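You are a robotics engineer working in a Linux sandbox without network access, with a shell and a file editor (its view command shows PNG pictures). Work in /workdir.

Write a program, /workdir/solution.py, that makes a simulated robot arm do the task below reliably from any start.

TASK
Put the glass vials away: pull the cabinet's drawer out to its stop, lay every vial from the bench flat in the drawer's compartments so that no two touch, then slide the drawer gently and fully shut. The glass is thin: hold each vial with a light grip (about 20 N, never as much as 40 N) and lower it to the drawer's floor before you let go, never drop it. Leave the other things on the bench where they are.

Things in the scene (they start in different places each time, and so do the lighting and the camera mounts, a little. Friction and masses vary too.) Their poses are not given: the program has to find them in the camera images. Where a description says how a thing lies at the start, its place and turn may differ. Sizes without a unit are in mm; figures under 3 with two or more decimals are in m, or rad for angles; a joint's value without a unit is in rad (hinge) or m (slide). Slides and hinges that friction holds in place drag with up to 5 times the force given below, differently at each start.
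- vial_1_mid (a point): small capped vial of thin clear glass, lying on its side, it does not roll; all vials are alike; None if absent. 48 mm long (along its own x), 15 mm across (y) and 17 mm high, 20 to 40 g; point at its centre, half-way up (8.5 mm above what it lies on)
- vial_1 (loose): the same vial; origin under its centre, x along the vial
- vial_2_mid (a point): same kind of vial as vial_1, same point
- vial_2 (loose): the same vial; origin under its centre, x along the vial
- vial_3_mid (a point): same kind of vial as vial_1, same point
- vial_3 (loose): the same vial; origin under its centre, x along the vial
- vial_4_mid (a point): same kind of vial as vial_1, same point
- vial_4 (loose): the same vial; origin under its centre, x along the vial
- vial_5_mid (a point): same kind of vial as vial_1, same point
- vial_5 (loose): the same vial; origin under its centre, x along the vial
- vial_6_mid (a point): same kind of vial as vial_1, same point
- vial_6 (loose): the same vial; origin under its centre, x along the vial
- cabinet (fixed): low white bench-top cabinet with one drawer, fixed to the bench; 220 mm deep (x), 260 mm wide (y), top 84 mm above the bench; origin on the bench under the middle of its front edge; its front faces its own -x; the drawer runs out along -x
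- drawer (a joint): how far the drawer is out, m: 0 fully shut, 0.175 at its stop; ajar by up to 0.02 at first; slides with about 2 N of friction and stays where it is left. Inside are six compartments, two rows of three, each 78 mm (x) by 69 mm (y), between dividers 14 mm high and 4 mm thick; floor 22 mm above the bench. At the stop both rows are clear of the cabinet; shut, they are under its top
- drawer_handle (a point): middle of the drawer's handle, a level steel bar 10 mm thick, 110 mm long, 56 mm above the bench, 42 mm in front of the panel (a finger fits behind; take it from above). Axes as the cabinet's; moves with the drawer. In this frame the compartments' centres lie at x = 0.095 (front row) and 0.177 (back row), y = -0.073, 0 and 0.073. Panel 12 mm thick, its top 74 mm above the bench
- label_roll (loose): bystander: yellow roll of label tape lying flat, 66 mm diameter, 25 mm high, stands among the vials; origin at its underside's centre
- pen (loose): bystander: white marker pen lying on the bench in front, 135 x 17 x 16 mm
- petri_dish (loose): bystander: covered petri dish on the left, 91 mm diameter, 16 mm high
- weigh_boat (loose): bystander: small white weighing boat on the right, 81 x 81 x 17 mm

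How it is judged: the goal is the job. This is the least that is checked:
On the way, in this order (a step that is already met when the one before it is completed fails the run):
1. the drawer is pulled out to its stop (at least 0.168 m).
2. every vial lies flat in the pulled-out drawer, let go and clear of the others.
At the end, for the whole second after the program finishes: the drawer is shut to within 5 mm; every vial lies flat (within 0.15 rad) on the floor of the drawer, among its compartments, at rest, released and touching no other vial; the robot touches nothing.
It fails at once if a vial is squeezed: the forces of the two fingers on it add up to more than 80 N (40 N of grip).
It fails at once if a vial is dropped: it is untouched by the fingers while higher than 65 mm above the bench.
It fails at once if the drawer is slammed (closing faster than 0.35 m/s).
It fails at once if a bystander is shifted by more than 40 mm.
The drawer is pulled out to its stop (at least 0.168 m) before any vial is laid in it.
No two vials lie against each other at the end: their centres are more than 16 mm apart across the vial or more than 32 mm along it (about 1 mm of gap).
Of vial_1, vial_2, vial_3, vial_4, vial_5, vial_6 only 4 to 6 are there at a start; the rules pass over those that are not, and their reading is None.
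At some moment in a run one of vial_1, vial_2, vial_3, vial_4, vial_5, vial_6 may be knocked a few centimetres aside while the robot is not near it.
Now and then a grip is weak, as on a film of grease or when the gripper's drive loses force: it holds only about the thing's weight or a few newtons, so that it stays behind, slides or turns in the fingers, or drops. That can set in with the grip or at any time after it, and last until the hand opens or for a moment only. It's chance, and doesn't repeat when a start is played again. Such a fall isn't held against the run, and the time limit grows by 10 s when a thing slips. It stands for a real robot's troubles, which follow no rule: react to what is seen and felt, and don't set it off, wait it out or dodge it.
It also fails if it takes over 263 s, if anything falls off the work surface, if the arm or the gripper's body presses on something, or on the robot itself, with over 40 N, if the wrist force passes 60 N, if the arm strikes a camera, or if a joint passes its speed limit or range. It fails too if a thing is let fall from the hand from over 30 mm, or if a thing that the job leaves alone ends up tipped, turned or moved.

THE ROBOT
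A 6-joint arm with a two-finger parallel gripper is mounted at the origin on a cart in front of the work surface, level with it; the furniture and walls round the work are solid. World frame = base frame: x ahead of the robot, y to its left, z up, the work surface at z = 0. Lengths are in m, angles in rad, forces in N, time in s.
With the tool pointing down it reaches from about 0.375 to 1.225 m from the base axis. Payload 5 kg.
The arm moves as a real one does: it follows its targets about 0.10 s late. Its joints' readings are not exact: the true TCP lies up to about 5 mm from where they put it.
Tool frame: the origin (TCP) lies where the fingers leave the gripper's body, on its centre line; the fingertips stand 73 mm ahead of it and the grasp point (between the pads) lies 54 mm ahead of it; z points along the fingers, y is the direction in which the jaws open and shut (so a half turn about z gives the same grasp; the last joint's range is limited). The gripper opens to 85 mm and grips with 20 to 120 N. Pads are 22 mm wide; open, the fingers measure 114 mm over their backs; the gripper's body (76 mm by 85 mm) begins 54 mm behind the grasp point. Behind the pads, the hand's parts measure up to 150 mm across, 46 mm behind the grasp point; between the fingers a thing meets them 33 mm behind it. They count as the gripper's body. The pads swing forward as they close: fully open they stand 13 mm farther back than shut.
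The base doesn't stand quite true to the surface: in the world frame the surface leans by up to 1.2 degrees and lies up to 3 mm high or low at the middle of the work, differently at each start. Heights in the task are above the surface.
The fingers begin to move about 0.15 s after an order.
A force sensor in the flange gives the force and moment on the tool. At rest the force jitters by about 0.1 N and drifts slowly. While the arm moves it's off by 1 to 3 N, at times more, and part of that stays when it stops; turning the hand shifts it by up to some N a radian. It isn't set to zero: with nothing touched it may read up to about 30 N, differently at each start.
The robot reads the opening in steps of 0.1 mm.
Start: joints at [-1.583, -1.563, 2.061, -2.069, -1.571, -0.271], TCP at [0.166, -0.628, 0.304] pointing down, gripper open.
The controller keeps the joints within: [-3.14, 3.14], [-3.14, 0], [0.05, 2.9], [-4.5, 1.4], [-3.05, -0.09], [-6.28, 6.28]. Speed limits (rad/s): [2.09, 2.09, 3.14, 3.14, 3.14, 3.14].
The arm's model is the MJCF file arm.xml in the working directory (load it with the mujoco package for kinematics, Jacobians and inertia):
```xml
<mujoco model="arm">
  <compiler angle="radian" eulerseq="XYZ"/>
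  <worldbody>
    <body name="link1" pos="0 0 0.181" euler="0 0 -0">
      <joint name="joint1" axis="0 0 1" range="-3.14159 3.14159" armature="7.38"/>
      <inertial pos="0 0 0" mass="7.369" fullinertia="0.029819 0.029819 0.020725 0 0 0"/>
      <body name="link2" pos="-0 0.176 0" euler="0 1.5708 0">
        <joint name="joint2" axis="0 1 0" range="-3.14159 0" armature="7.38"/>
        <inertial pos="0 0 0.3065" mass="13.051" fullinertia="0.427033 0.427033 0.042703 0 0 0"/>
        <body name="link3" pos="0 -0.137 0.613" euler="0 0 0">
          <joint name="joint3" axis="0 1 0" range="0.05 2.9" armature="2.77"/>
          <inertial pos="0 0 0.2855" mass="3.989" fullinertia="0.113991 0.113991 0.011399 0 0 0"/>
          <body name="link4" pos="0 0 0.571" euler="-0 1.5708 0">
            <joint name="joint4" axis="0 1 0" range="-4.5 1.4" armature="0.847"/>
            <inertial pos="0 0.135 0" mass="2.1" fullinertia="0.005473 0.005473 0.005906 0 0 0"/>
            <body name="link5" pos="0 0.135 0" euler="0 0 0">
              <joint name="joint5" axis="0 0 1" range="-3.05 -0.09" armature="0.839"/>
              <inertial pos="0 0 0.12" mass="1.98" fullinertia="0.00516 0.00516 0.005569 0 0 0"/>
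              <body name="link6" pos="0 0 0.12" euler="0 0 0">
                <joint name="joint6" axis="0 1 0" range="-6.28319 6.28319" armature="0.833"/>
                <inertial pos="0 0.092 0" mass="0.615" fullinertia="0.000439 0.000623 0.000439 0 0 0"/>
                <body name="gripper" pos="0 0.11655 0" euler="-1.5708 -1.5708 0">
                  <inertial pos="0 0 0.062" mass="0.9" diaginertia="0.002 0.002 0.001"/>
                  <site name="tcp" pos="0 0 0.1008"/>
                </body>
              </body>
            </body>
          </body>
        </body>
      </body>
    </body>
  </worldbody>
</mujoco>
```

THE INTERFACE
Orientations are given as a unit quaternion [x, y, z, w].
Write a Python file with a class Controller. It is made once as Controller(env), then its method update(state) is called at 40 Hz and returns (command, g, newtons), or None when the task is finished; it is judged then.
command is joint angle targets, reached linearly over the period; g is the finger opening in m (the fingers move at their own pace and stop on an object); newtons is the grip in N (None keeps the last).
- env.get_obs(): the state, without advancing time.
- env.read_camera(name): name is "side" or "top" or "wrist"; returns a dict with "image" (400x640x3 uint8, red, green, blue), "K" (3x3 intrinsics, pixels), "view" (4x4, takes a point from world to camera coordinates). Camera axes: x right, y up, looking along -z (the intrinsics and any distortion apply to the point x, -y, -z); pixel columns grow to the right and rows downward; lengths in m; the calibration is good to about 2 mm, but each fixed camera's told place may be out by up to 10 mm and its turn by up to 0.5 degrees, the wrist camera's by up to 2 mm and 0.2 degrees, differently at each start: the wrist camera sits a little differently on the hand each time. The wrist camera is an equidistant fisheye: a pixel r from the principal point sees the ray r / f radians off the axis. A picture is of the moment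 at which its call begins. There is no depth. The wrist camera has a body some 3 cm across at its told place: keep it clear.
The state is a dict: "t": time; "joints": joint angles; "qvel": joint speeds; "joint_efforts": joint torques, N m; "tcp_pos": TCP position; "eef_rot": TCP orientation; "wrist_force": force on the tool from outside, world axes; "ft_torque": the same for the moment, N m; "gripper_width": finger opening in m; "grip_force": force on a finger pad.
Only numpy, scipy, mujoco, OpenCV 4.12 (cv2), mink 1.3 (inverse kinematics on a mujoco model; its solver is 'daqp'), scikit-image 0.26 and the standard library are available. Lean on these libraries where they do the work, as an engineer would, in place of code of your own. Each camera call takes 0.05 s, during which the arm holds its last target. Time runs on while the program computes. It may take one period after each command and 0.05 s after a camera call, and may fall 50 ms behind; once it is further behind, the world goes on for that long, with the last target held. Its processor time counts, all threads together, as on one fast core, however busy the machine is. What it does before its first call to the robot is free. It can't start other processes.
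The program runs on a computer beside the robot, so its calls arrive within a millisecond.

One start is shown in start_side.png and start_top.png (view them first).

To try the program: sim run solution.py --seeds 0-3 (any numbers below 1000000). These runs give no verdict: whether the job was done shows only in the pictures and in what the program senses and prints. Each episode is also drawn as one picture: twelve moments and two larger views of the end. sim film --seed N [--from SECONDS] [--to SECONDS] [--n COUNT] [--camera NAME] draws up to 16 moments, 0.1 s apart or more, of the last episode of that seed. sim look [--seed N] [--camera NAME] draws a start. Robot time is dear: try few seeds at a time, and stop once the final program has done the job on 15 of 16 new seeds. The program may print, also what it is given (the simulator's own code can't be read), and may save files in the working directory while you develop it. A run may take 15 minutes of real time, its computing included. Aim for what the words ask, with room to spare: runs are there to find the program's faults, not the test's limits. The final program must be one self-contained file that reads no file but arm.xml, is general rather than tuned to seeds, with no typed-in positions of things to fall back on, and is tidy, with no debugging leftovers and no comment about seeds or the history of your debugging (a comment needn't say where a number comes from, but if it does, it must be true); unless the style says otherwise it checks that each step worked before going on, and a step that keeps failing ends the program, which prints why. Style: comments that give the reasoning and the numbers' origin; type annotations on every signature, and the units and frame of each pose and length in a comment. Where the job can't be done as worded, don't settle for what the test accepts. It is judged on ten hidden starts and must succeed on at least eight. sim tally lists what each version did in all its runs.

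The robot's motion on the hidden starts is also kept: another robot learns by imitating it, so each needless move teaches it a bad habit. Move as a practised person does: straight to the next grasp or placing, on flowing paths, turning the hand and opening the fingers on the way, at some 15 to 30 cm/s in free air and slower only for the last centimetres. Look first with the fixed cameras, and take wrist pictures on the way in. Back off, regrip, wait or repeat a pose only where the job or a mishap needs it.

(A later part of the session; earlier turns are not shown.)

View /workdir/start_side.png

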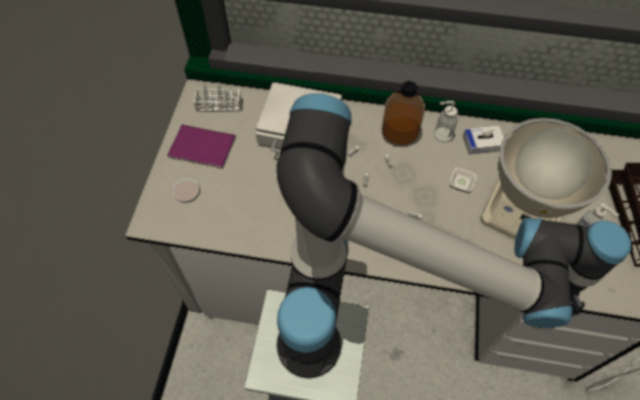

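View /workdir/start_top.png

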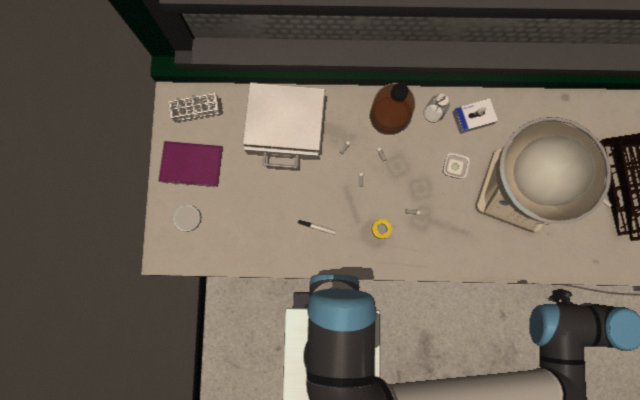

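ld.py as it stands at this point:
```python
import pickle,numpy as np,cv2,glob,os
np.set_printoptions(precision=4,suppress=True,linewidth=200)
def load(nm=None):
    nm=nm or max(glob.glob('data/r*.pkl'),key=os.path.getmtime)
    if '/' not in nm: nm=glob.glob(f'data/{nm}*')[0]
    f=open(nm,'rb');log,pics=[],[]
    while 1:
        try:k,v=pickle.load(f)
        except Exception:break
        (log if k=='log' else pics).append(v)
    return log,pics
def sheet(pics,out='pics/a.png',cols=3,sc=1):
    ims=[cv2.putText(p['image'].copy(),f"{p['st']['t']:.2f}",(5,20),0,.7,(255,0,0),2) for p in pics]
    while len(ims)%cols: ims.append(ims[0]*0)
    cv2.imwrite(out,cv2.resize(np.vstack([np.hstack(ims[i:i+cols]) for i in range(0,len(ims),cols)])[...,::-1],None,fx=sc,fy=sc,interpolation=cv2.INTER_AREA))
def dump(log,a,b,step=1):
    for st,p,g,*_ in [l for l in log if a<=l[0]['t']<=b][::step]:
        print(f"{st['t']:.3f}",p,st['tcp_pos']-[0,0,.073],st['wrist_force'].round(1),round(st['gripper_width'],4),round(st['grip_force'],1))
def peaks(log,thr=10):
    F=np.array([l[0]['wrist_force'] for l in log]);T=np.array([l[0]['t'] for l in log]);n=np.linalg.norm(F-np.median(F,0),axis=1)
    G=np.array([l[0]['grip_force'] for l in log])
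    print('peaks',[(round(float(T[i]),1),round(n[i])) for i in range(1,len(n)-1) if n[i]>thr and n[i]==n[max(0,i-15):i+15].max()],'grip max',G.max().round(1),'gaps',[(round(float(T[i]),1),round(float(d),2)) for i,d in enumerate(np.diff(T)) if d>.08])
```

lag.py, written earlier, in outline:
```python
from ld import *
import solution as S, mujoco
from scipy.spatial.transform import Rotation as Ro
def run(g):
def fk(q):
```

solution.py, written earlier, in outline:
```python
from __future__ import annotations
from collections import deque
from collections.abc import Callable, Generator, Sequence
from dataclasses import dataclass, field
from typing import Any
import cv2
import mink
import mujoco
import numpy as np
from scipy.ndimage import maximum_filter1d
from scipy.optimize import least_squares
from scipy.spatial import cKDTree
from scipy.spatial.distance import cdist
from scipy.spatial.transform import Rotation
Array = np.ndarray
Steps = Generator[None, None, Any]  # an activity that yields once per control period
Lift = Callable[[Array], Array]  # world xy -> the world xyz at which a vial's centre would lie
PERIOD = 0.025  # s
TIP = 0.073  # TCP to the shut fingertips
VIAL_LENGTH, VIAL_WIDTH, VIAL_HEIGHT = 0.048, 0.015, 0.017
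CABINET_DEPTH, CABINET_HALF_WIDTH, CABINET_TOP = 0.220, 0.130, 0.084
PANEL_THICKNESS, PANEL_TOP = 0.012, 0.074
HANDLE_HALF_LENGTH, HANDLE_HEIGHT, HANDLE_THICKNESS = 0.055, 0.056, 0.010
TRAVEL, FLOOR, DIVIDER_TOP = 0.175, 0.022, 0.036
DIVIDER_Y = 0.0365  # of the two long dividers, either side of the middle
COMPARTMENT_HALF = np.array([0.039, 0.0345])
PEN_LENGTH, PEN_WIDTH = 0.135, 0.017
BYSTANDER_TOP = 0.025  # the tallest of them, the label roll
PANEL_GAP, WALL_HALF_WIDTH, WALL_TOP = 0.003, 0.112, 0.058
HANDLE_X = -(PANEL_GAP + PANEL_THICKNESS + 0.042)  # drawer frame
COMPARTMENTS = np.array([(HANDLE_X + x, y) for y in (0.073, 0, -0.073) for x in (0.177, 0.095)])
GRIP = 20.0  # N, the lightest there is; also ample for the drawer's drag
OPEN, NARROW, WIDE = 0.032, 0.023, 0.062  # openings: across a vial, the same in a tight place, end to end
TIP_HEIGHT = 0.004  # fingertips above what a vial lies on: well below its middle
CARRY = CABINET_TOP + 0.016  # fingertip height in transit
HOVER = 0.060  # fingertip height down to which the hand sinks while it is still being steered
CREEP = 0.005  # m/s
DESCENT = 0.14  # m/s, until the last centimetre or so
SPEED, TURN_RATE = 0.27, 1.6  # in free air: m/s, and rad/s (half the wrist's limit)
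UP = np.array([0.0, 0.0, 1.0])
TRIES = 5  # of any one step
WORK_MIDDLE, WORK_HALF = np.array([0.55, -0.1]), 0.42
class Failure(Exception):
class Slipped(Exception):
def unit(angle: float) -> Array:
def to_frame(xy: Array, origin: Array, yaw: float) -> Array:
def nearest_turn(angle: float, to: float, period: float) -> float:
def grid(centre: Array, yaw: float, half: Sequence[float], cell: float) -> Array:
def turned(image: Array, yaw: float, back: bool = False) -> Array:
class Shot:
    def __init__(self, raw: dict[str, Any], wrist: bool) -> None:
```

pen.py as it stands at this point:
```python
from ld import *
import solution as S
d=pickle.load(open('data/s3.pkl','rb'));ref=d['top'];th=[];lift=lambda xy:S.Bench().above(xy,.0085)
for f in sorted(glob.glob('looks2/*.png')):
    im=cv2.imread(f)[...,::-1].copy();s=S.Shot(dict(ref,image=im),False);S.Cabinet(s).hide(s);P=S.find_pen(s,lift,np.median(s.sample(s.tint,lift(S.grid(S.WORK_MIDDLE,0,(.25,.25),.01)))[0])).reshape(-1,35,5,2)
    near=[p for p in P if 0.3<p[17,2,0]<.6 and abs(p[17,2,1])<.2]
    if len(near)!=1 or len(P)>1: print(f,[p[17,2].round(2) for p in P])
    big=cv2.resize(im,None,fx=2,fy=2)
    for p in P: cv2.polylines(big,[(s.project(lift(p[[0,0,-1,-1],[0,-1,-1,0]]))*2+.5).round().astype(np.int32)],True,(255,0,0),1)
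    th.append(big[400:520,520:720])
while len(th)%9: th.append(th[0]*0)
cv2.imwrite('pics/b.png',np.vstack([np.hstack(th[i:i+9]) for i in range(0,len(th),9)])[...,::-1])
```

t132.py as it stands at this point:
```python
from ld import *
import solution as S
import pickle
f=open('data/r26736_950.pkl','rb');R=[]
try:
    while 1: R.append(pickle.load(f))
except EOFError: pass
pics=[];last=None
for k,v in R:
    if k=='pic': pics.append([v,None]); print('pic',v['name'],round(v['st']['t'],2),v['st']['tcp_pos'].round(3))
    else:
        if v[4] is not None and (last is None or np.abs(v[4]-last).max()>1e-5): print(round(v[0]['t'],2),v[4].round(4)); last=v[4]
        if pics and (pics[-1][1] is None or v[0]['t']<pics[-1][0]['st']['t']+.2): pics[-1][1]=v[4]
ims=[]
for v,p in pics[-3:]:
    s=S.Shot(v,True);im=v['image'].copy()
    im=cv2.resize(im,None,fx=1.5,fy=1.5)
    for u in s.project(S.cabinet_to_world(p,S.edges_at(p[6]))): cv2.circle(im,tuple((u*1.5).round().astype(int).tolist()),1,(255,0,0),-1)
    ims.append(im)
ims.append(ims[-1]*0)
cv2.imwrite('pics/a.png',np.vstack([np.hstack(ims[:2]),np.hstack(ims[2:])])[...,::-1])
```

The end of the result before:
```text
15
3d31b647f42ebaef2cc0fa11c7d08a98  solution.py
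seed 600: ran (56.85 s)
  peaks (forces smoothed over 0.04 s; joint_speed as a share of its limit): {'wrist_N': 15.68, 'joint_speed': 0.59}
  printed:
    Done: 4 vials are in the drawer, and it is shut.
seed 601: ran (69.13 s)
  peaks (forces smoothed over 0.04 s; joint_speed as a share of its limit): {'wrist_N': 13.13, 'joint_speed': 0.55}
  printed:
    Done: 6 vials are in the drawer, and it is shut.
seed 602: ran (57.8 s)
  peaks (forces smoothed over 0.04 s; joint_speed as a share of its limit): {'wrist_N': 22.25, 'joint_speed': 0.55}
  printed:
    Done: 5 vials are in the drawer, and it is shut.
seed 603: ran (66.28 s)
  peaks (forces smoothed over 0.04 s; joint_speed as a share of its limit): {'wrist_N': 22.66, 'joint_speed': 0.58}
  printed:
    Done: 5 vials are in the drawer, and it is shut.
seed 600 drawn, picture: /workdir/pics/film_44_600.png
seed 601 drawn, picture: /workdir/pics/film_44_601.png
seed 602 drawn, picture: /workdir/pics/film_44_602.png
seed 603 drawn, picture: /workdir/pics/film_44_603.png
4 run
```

```bash
cd /workdir && cat > ver.py <<'EOF'
import sys,subprocess,re,cv2,glob,numpy as np,os
def sh(c): return re.search(r'/workdir\S+png',subprocess.run(c,shell=True,capture_output=True,text=True).stdout).group(0)
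rows=[]
for a in sys.argv[1:]:
    s,T=a.split(':');T=float(T)
    st=cv2.resize(cv2.imread(sh(f'sim look --seed {s} --camera top'))[80:280,220:470],(500,400),interpolation=cv2.INTER_CUBIC)
    w=cv2.imread(sh(f'sim film --seed {s} --from {T-6.6:.1f} --to {T-5.6:.1f} --n 2 --camera wrist'))
    h=w.shape[0];w=cv2.resize(w,None,fx=400/h,fy=400/h) if h>300 else cv2.resize(w[:,:600],None,fx=400/h,fy=400/h,interpolation=cv2.INTER_CUBIC)
    w=w[:,:533]
    e=cv2.imread(max(glob.glob(f'pics/film_*_{s}.png'),key=os.path.getmtime))[675:]
    e=np.hstack([cv2.resize(e[:,:600],(420,400)),cv2.resize(e[80:330,780:1110],(500,400),interpolation=cv2.INTER_CUBIC)])
    rows.append(cv2.putText(np.hstack([st,w,e]),s,(5,30),0,1,(0,255,255),2))
cv2.imwrite('pics/v.png',np.vstack(rows))
EOF
python ver.py 600:56.85 601:69.13 602:57.8 603:66.28
```

View /workdir/pics/v.png

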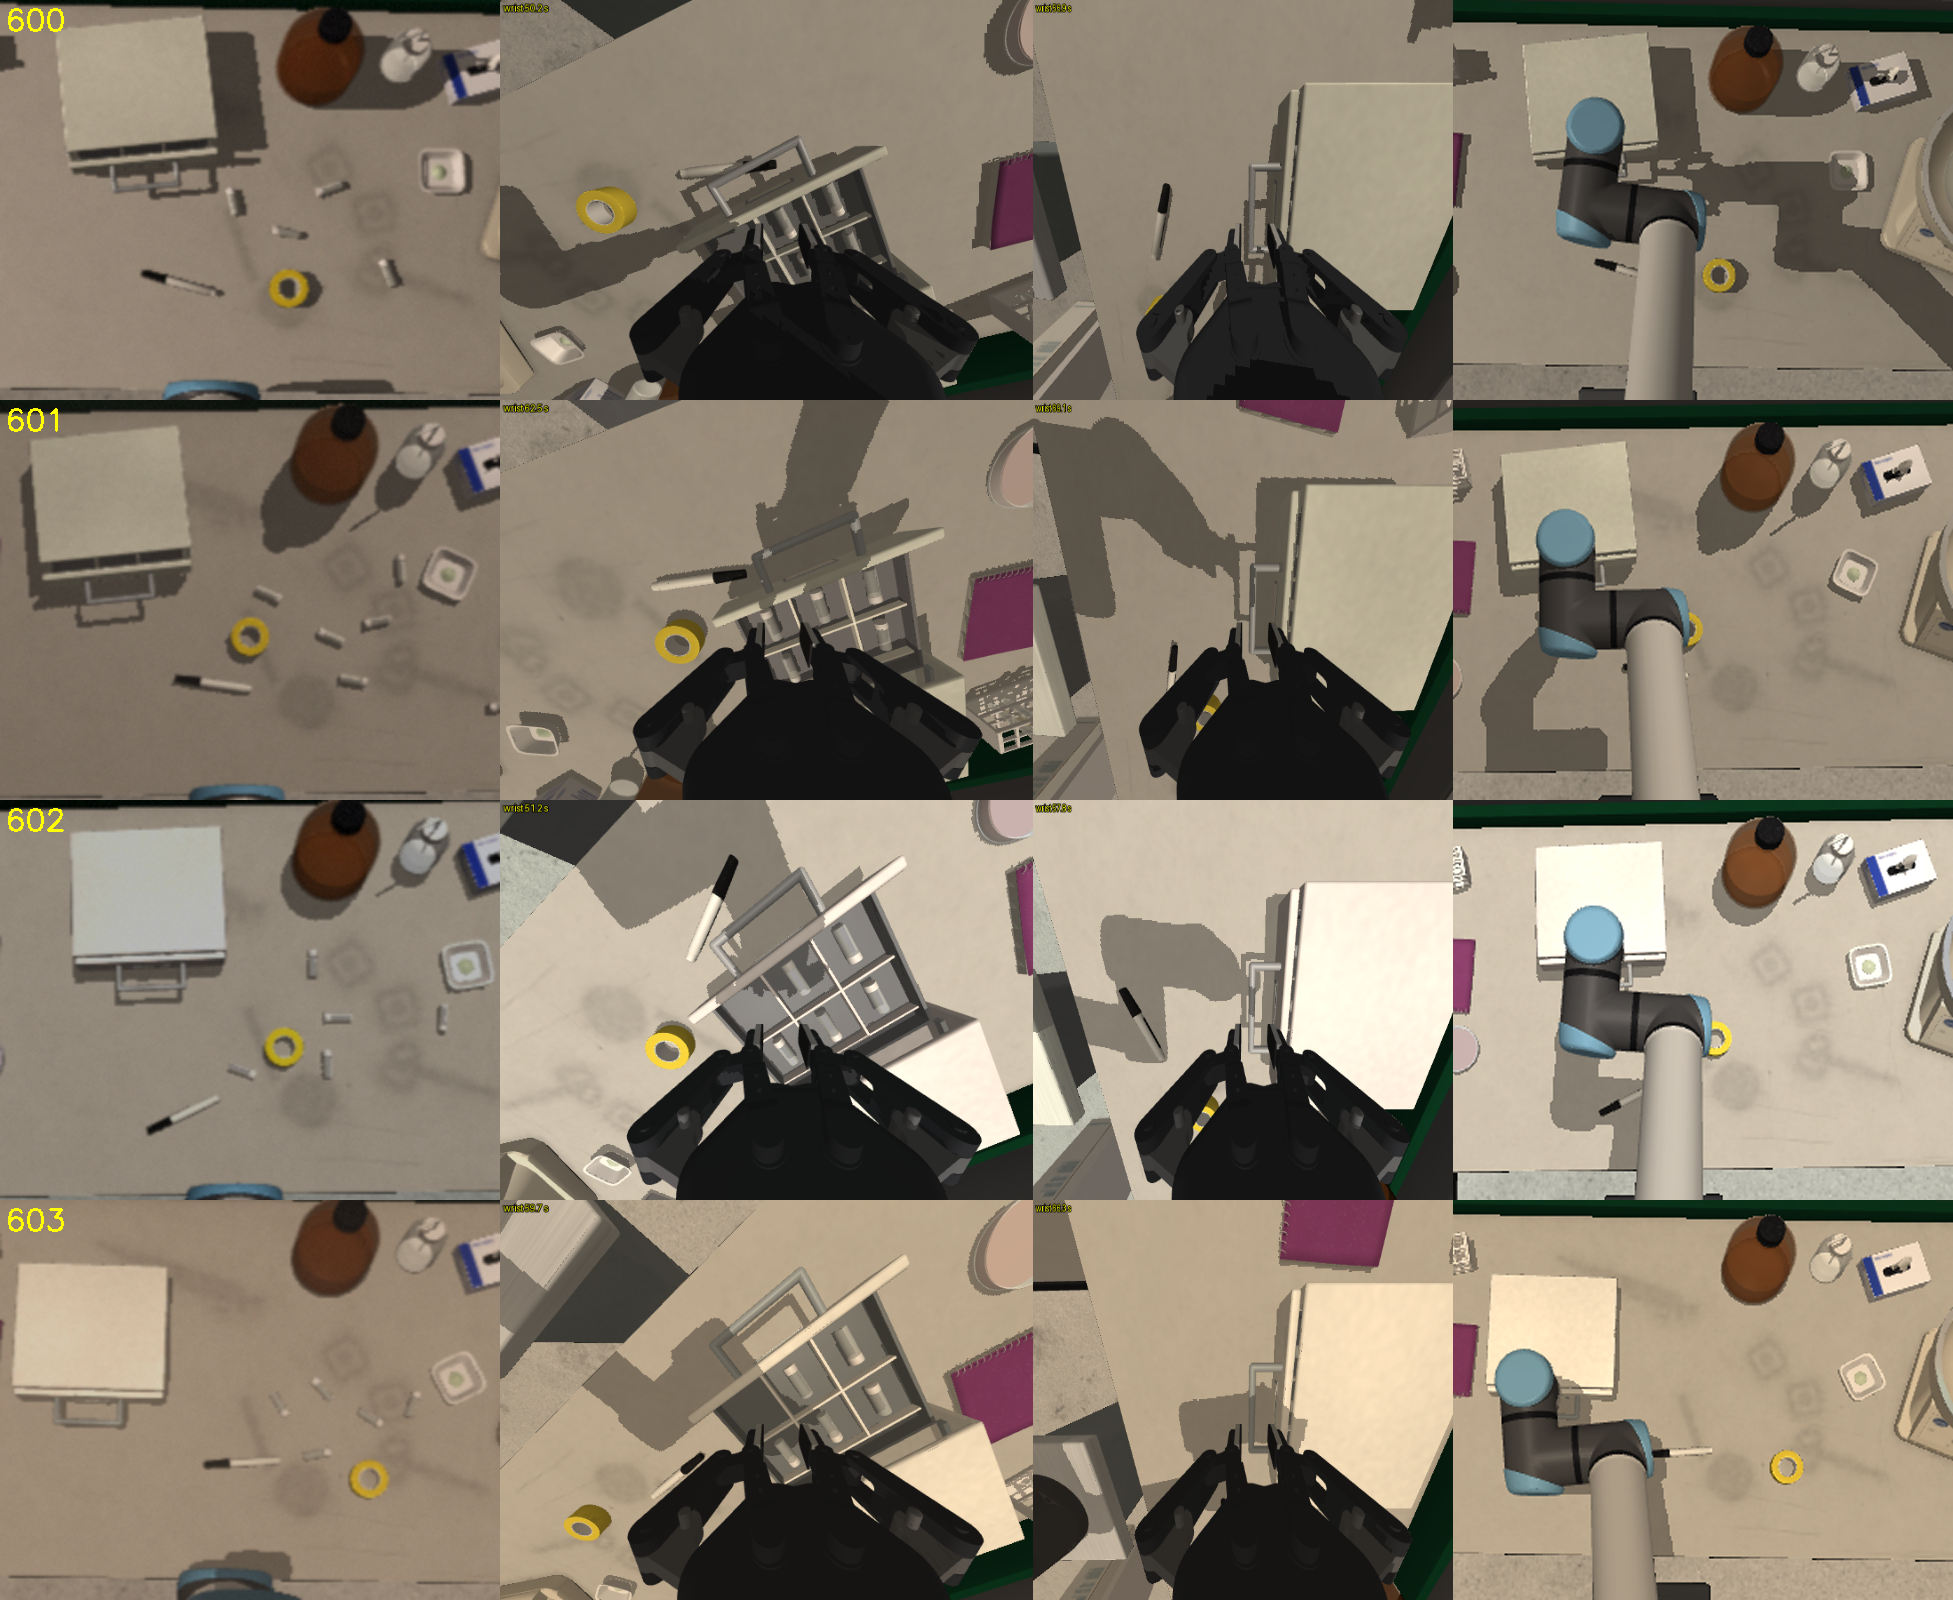

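```bash
cd /workdir && cp $(sim look --seed 601 --camera top | grep -o '/workdir.*png') looks2/601.png; python - <<'EOF'
from ld import *
import solution as S
from lag import run
d=pickle.load(open('data/s3.pkl','rb'));ref=d['top']
class Env:
    def get_obs(s): return d['obs']
    def read_camera(s,n): return dict(ref,image=im)
V=[]
for f in sorted(glob.glob('looks2/*.png')):
    im=cv2.imread(f)[...,::-1].copy();C=S.Controller(Env());run(C.survey());V+=[v.xy for v in C.todo]
V=np.array(V);print(len(V),np.sort(V[:,1])[:8],np.sort(V[:,1])[-3:],np.sort(V[:,0])[[0,1,-2,-1]])
EOF
sed -i 's/T-6.6/T-4.4/; s/T-5.6/T-4.0/' ver.py; sim run solution.py --seeds 604-607
```

```text
572 [-0.4771 -0.4604 -0.436  -0.4332 -0.4329 -0.4293 -0.429  -0.4235] [0.0057 0.0062 0.0159] [0.3176 0.3248 0.7234 0.7297]
seed 604: ran (66.05 s)
  peaks (forces smoothed over 0.04 s; joint_speed as a share of its limit): {'wrist_N': 15.82, 'joint_speed': 0.46}
  printed:
    Done: 6 vials are in the drawer, and it is shut.
seed 605: ran (54.98 s)
  peaks (forces smoothed over 0.04 s; joint_speed as a share of its limit): {'wrist_N': 26.01, 'joint_speed': 0.5}
  printed:
    Done: 4 vials are in the drawer, and it is shut.
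seed 606: ran (51.75 s)
  peaks (forces smoothed over 0.04 s; joint_speed as a share of its limit): {'wrist_N': 15.24, 'joint_speed': 0.51}
  printed:
    Done: 4 vials are in the drawer, and it is shut.
seed 607: ran (69.45 s, 0.05 s of it while the program computed)
  peaks (forces smoothed over 0.04 s; joint_speed as a share of its limit): {'wrist_N': 18.64, 'joint_speed': 0.59}
  printed:
    Done: 6 vials are in the drawer, and it is shut.
seed 604 drawn, picture: /workdir/pics/film_48_604.png
seed 605 drawn, picture: /workdir/pics/film_48_605.png
seed 606 drawn, picture: /workdir/pics/film_48_606.png
seed 607 drawn, picture: /workdir/pics/film_48_607.png
4 run
```

```bash
cd /workdir && python ver.py 604:66.05 605:54.98 606:51.75 607:69.45; sim run solution.py --seeds 608-611
```

View /workdir/pics/v.png

```text
seed 608: ran (55.1 s)
  peaks (forces smoothed over 0.04 s; joint_speed as a share of its limit): {'wrist_N': 12.46, 'joint_speed': 0.5}
  printed:
    Done: 4 vials are in the drawer, and it is shut.
seed 609: ran (50.05 s)
  peaks (forces smoothed over 0.04 s; joint_speed as a share of its limit): {'wrist_N': 11.43, 'joint_speed': 0.52}
  printed:
    Done: 4 vials are in the drawer, and it is shut.
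seed 610: stopped at 19.75 s: the force at the wrist passed 60 N (19.75 s)
  peaks (forces smoothed over 0.04 s; joint_speed as a share of its limit): {'wrist_N': 64.32, 'joint_speed': 0.64}
seed 611: ran (51.23 s)
  peaks (forces smoothed over 0.04 s; joint_speed as a share of its limit): {'wrist_N': 20.59, 'joint_speed': 0.51}
  printed:
    Done: 4 vials are in the drawer, and it is shut.
seed 608 drawn, picture: /workdir/pics/film_52_608.png
seed 609 drawn, picture: /workdir/pics/film_52_609.png
seed 610 drawn, picture: /workdir/pics/film_52_610.png
seed 611 drawn, picture: /workdir/pics/film_52_611.png
4 run
```

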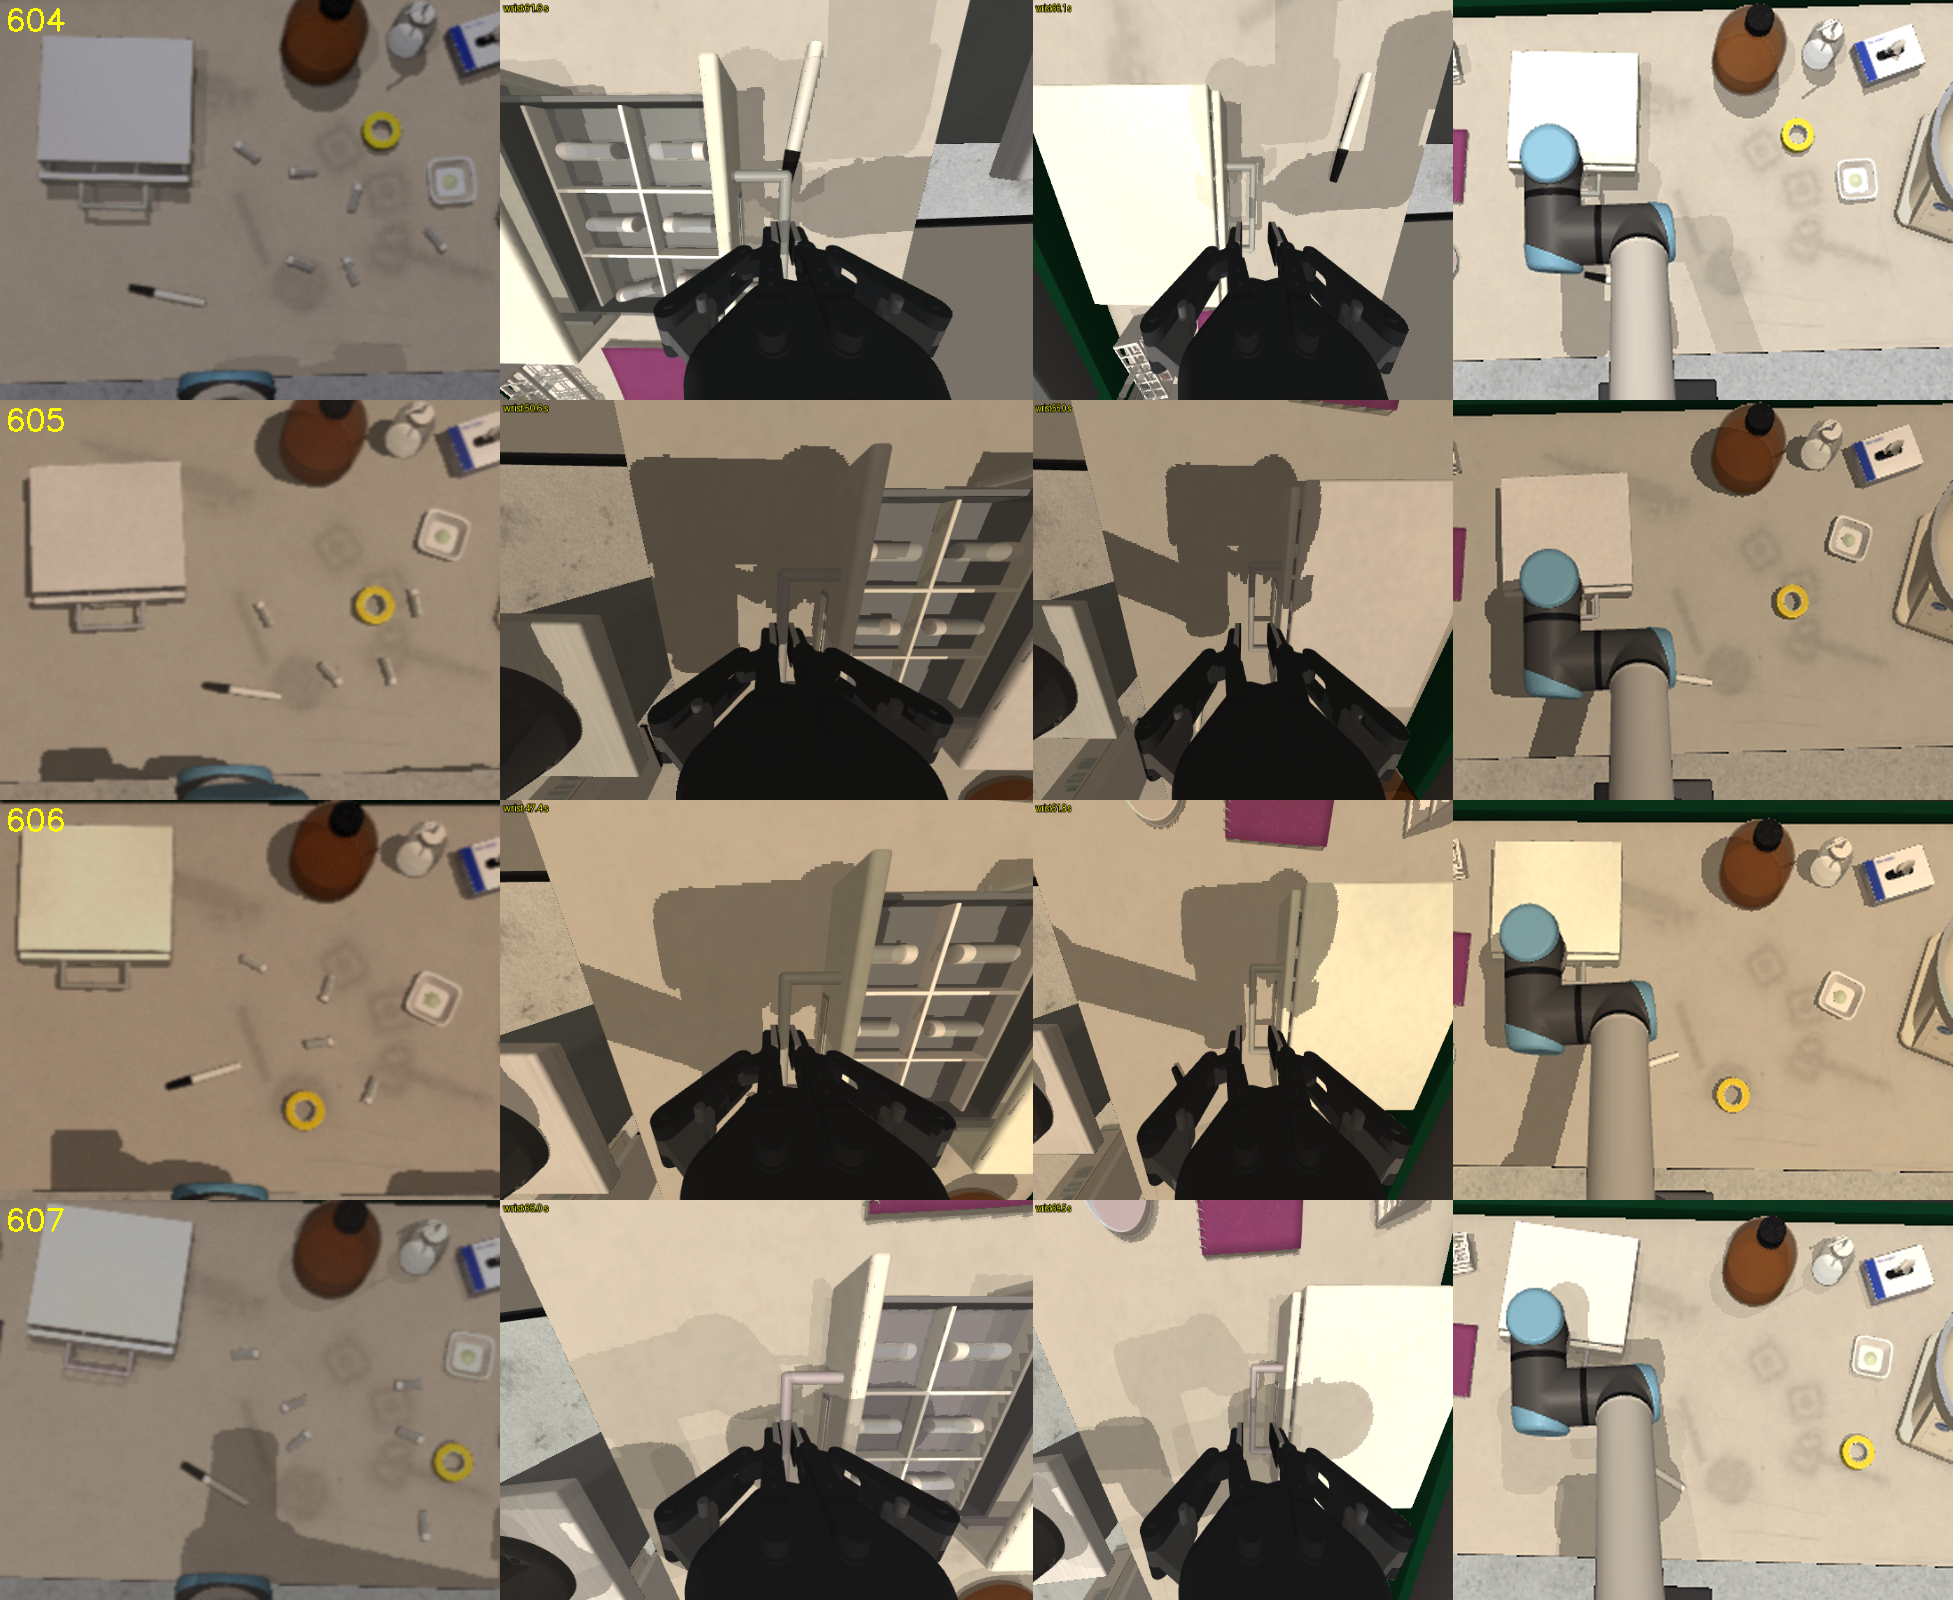

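```bash
cd /workdir && cp $(sim film --seed 610 --from 10 --to 19.8 --n 16 --camera wrist | grep -o '/workdir.*png') pics/c.png; python ver.py 608:55.1 609:50.05 611:51.23
```

View /workdir/pics/c.png

View /workdir/pics/film_52_610.png

View /workdir/pics/v.png

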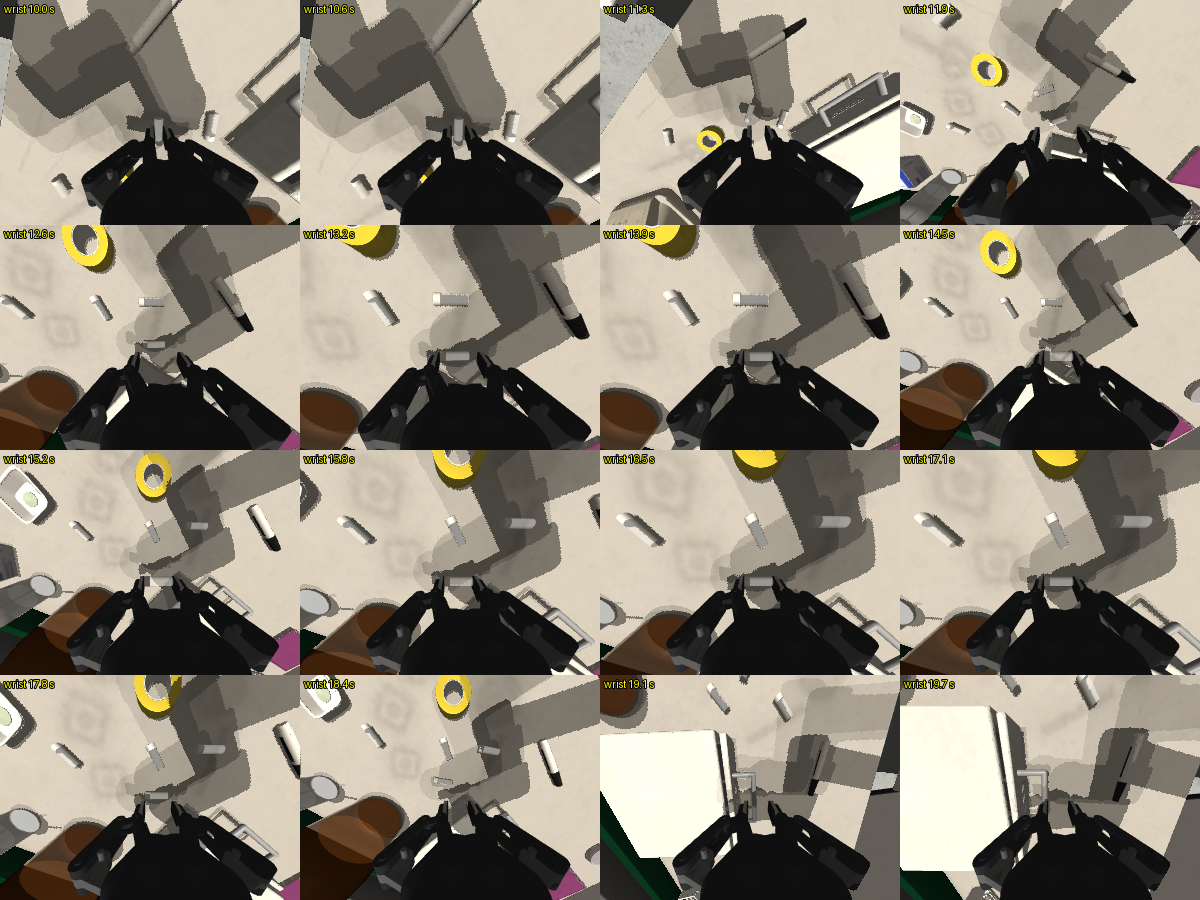

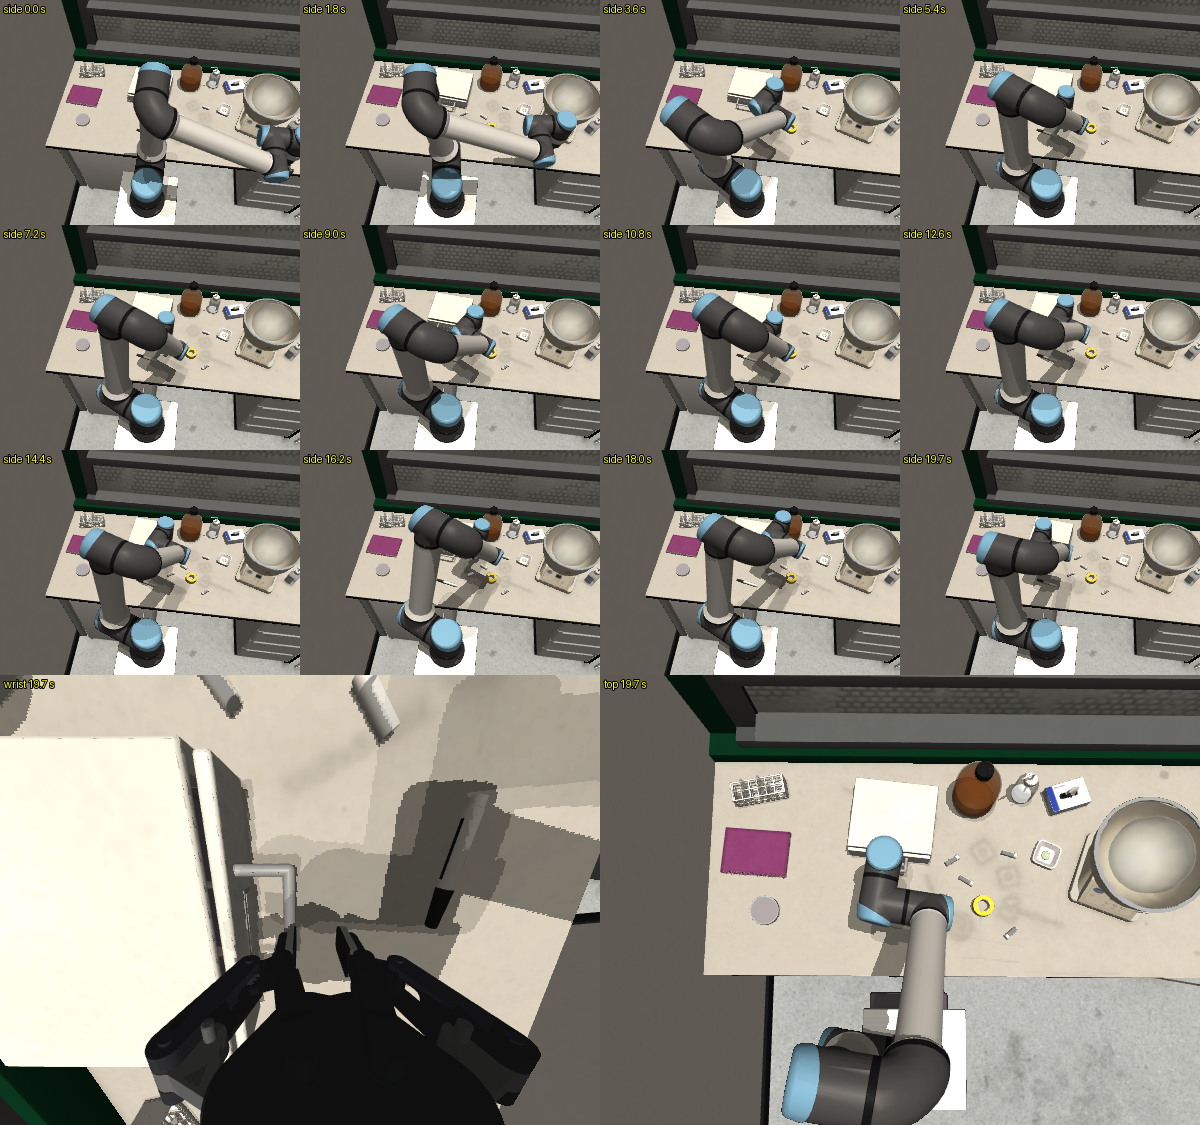

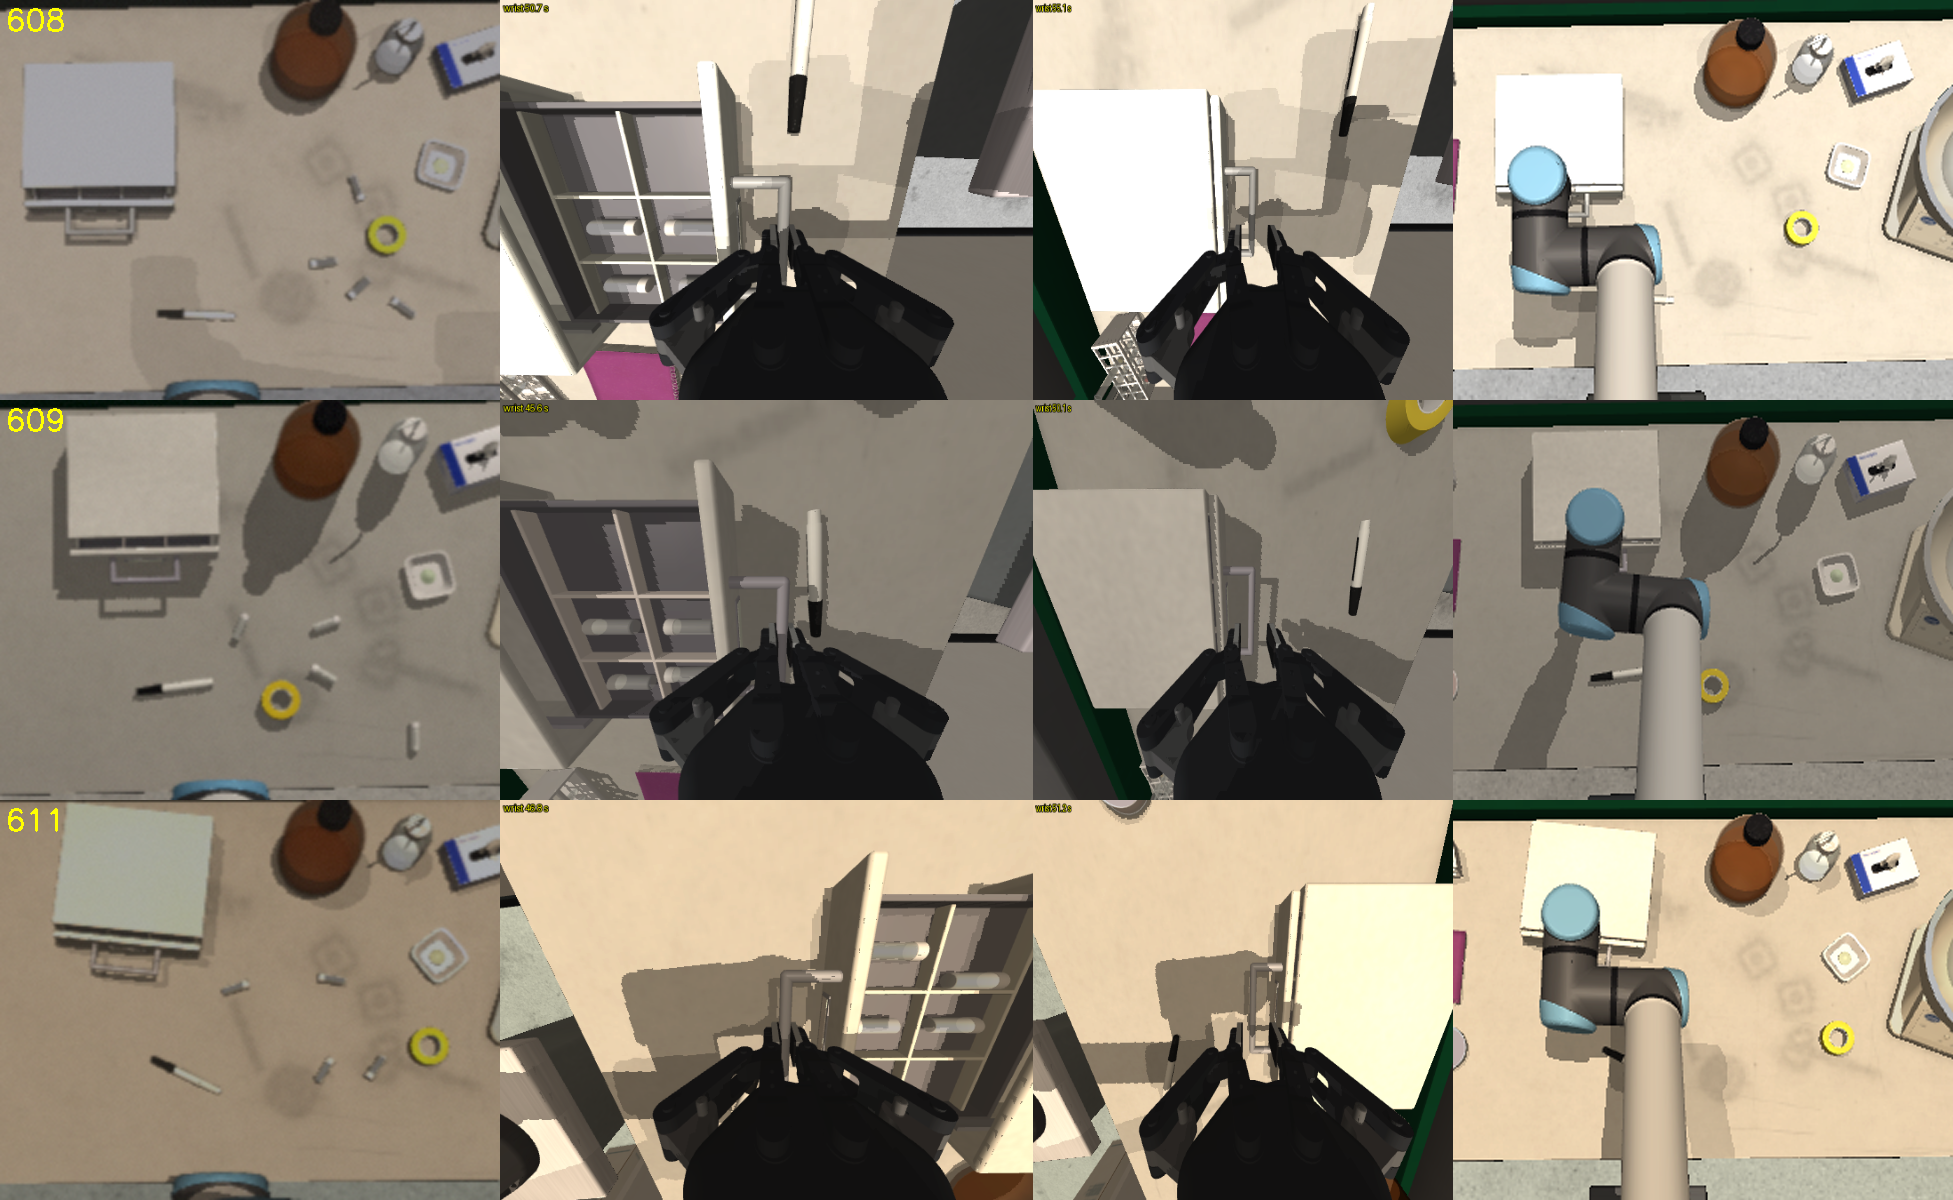

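```bash
cd /workdir && (cat solution.py rec.txt; echo "
_C2 = Controller
class Controller(_C2):
    def update(s, st):
        if hasattr(s, 'cabinet') and len(s.cabinet.views) >= 2 and s.fingertips()[2] < 0.085: return None
        return super().update(st)") > dev.py; sim run dev.py --seeds 610 | cut -c1-120; f=$(ls -t data/r*.pkl | head -1); sed -i "s#data/r26736_950.pkl#$f#" t132.py; python t132.py
```

View /workdir/pics/a.png

```text
seed 610: ran (25.92 s)
  peaks (forces smoothed over 0.04 s; joint_speed as a share of its limit): {'wrist_N': 14.97, 'joint_speed': 0.64}
  printed:
    data/r36160_957.pkl
      3.0 sight True [ 0.491  -0.0429] [-12.2 -11.1] 0.92
      3.5 sight True [ 0.491  -0.0429] [0. 0.] 0.49
      4.0 sight True [ 0.4893 -0.0461] [-1.7 -3.2] 0.34
      4.0-7.1 feel empty True h=0.4 legs [48. 72.] plane [0. 0. 0.]  
      7.5 grip 0.0143 25.0
      8.8-10.3 feel held True h=3.8 legs [49.  54.4 81. ] plane [ 0.001  -0.0007  0.0006]  
      11.3 sight True [ 0.5614 -0.0357] [0. 0.] 0.56
      11.8 sight True [ 0.5614 -0.0357] [0. 0.] 0.48
      12.2 sight True [ 0.5579 -0.0328] [-3.5  2.9] 0.37
      12.2-13.4 feel empty False h=4.2 legs [54. 56.] plane [ 0.0009 -0.0006  0.0021]  
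      13.7 grip 0.0463 20.7
    The vial slipped out of the fingers; going back for it.
      15.5 found [-0.0638 -0.123 ] 2.24 bench 
      15.6 sight True [ 0.5558 -0.034 ] [0. 0.] 0.05
      16.0 sight True [ 0.5558 -0.034 ] [0. 0.] 0.11
      16.4 sight True [ 0.5581 -0.0329] [2.3 1.1] 0.35
      16.4-17.6 feel empty False h=4.3 legs [54. 56.] plane [ 0.0009 -0.0006  0.0021]  
      17.9 grip 0.0463 20.6
      19.6-22.1 feel held True h=10.5 legs [31.8 80.8] plane [ 0.0009 -0.0006  0.0021]  
seed 610 drawn, picture: /workdir/pics/film_53_610.png
1 run
pic top 0.03 [ 0.166 -0.628  0.304]
0.03 [ 0.6438  0.0931  0.     -0.1     0.      0.      0.    ]
pic wrist 2.98 [ 0.396 -0.222  0.215]
3.05 [ 0.6316  0.0819  0.     -0.1     0.      0.      0.    ]
pic wrist 3.42 [ 0.448 -0.124  0.192]
pic wrist 3.88 [ 0.489 -0.047  0.166]
pic wrist 11.32 [ 0.502 -0.081  0.167]
pic wrist 11.78 [ 0.532 -0.058  0.174]
pic wrist 12.22 [ 0.556 -0.039  0.166]
pic wrist 15.12 [ 0.634 -0.04   0.224]
pic wrist 15.55 [ 0.634 -0.04   0.224]
pic wrist 15.97 [ 0.615 -0.039  0.212]
pic wrist 16.45 [ 0.558 -0.034  0.167]
pic wrist 23.45 [ 0.613 -0.1    0.174]
23.45 [ 0.6322  0.0797 -0.0002 -0.1001 -0.      0.0001 -0.0002]
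23.52 [ 0.6326  0.0777 -0.0004 -0.1035 -0.0004  0.0003 -0.0003]
pic wrist 23.8 [ 0.596 -0.016  0.174]
23.8 [ 0.6176  0.0793 -0.0003 -0.1036 -0.0004  0.0003  0.0068]
23.88 [ 0.618   0.0797 -0.0009 -0.1054  0.0008  0.0005  0.008 ]
pic wrist 24.15 [0.576 0.066 0.174]
24.15 [ 0.6188  0.0795 -0.0015 -0.105   0.0014 -0.0017  0.0072]
24.23 [ 0.6184  0.0796 -0.0011 -0.104  -0.0007  0.0003  0.0074]
```

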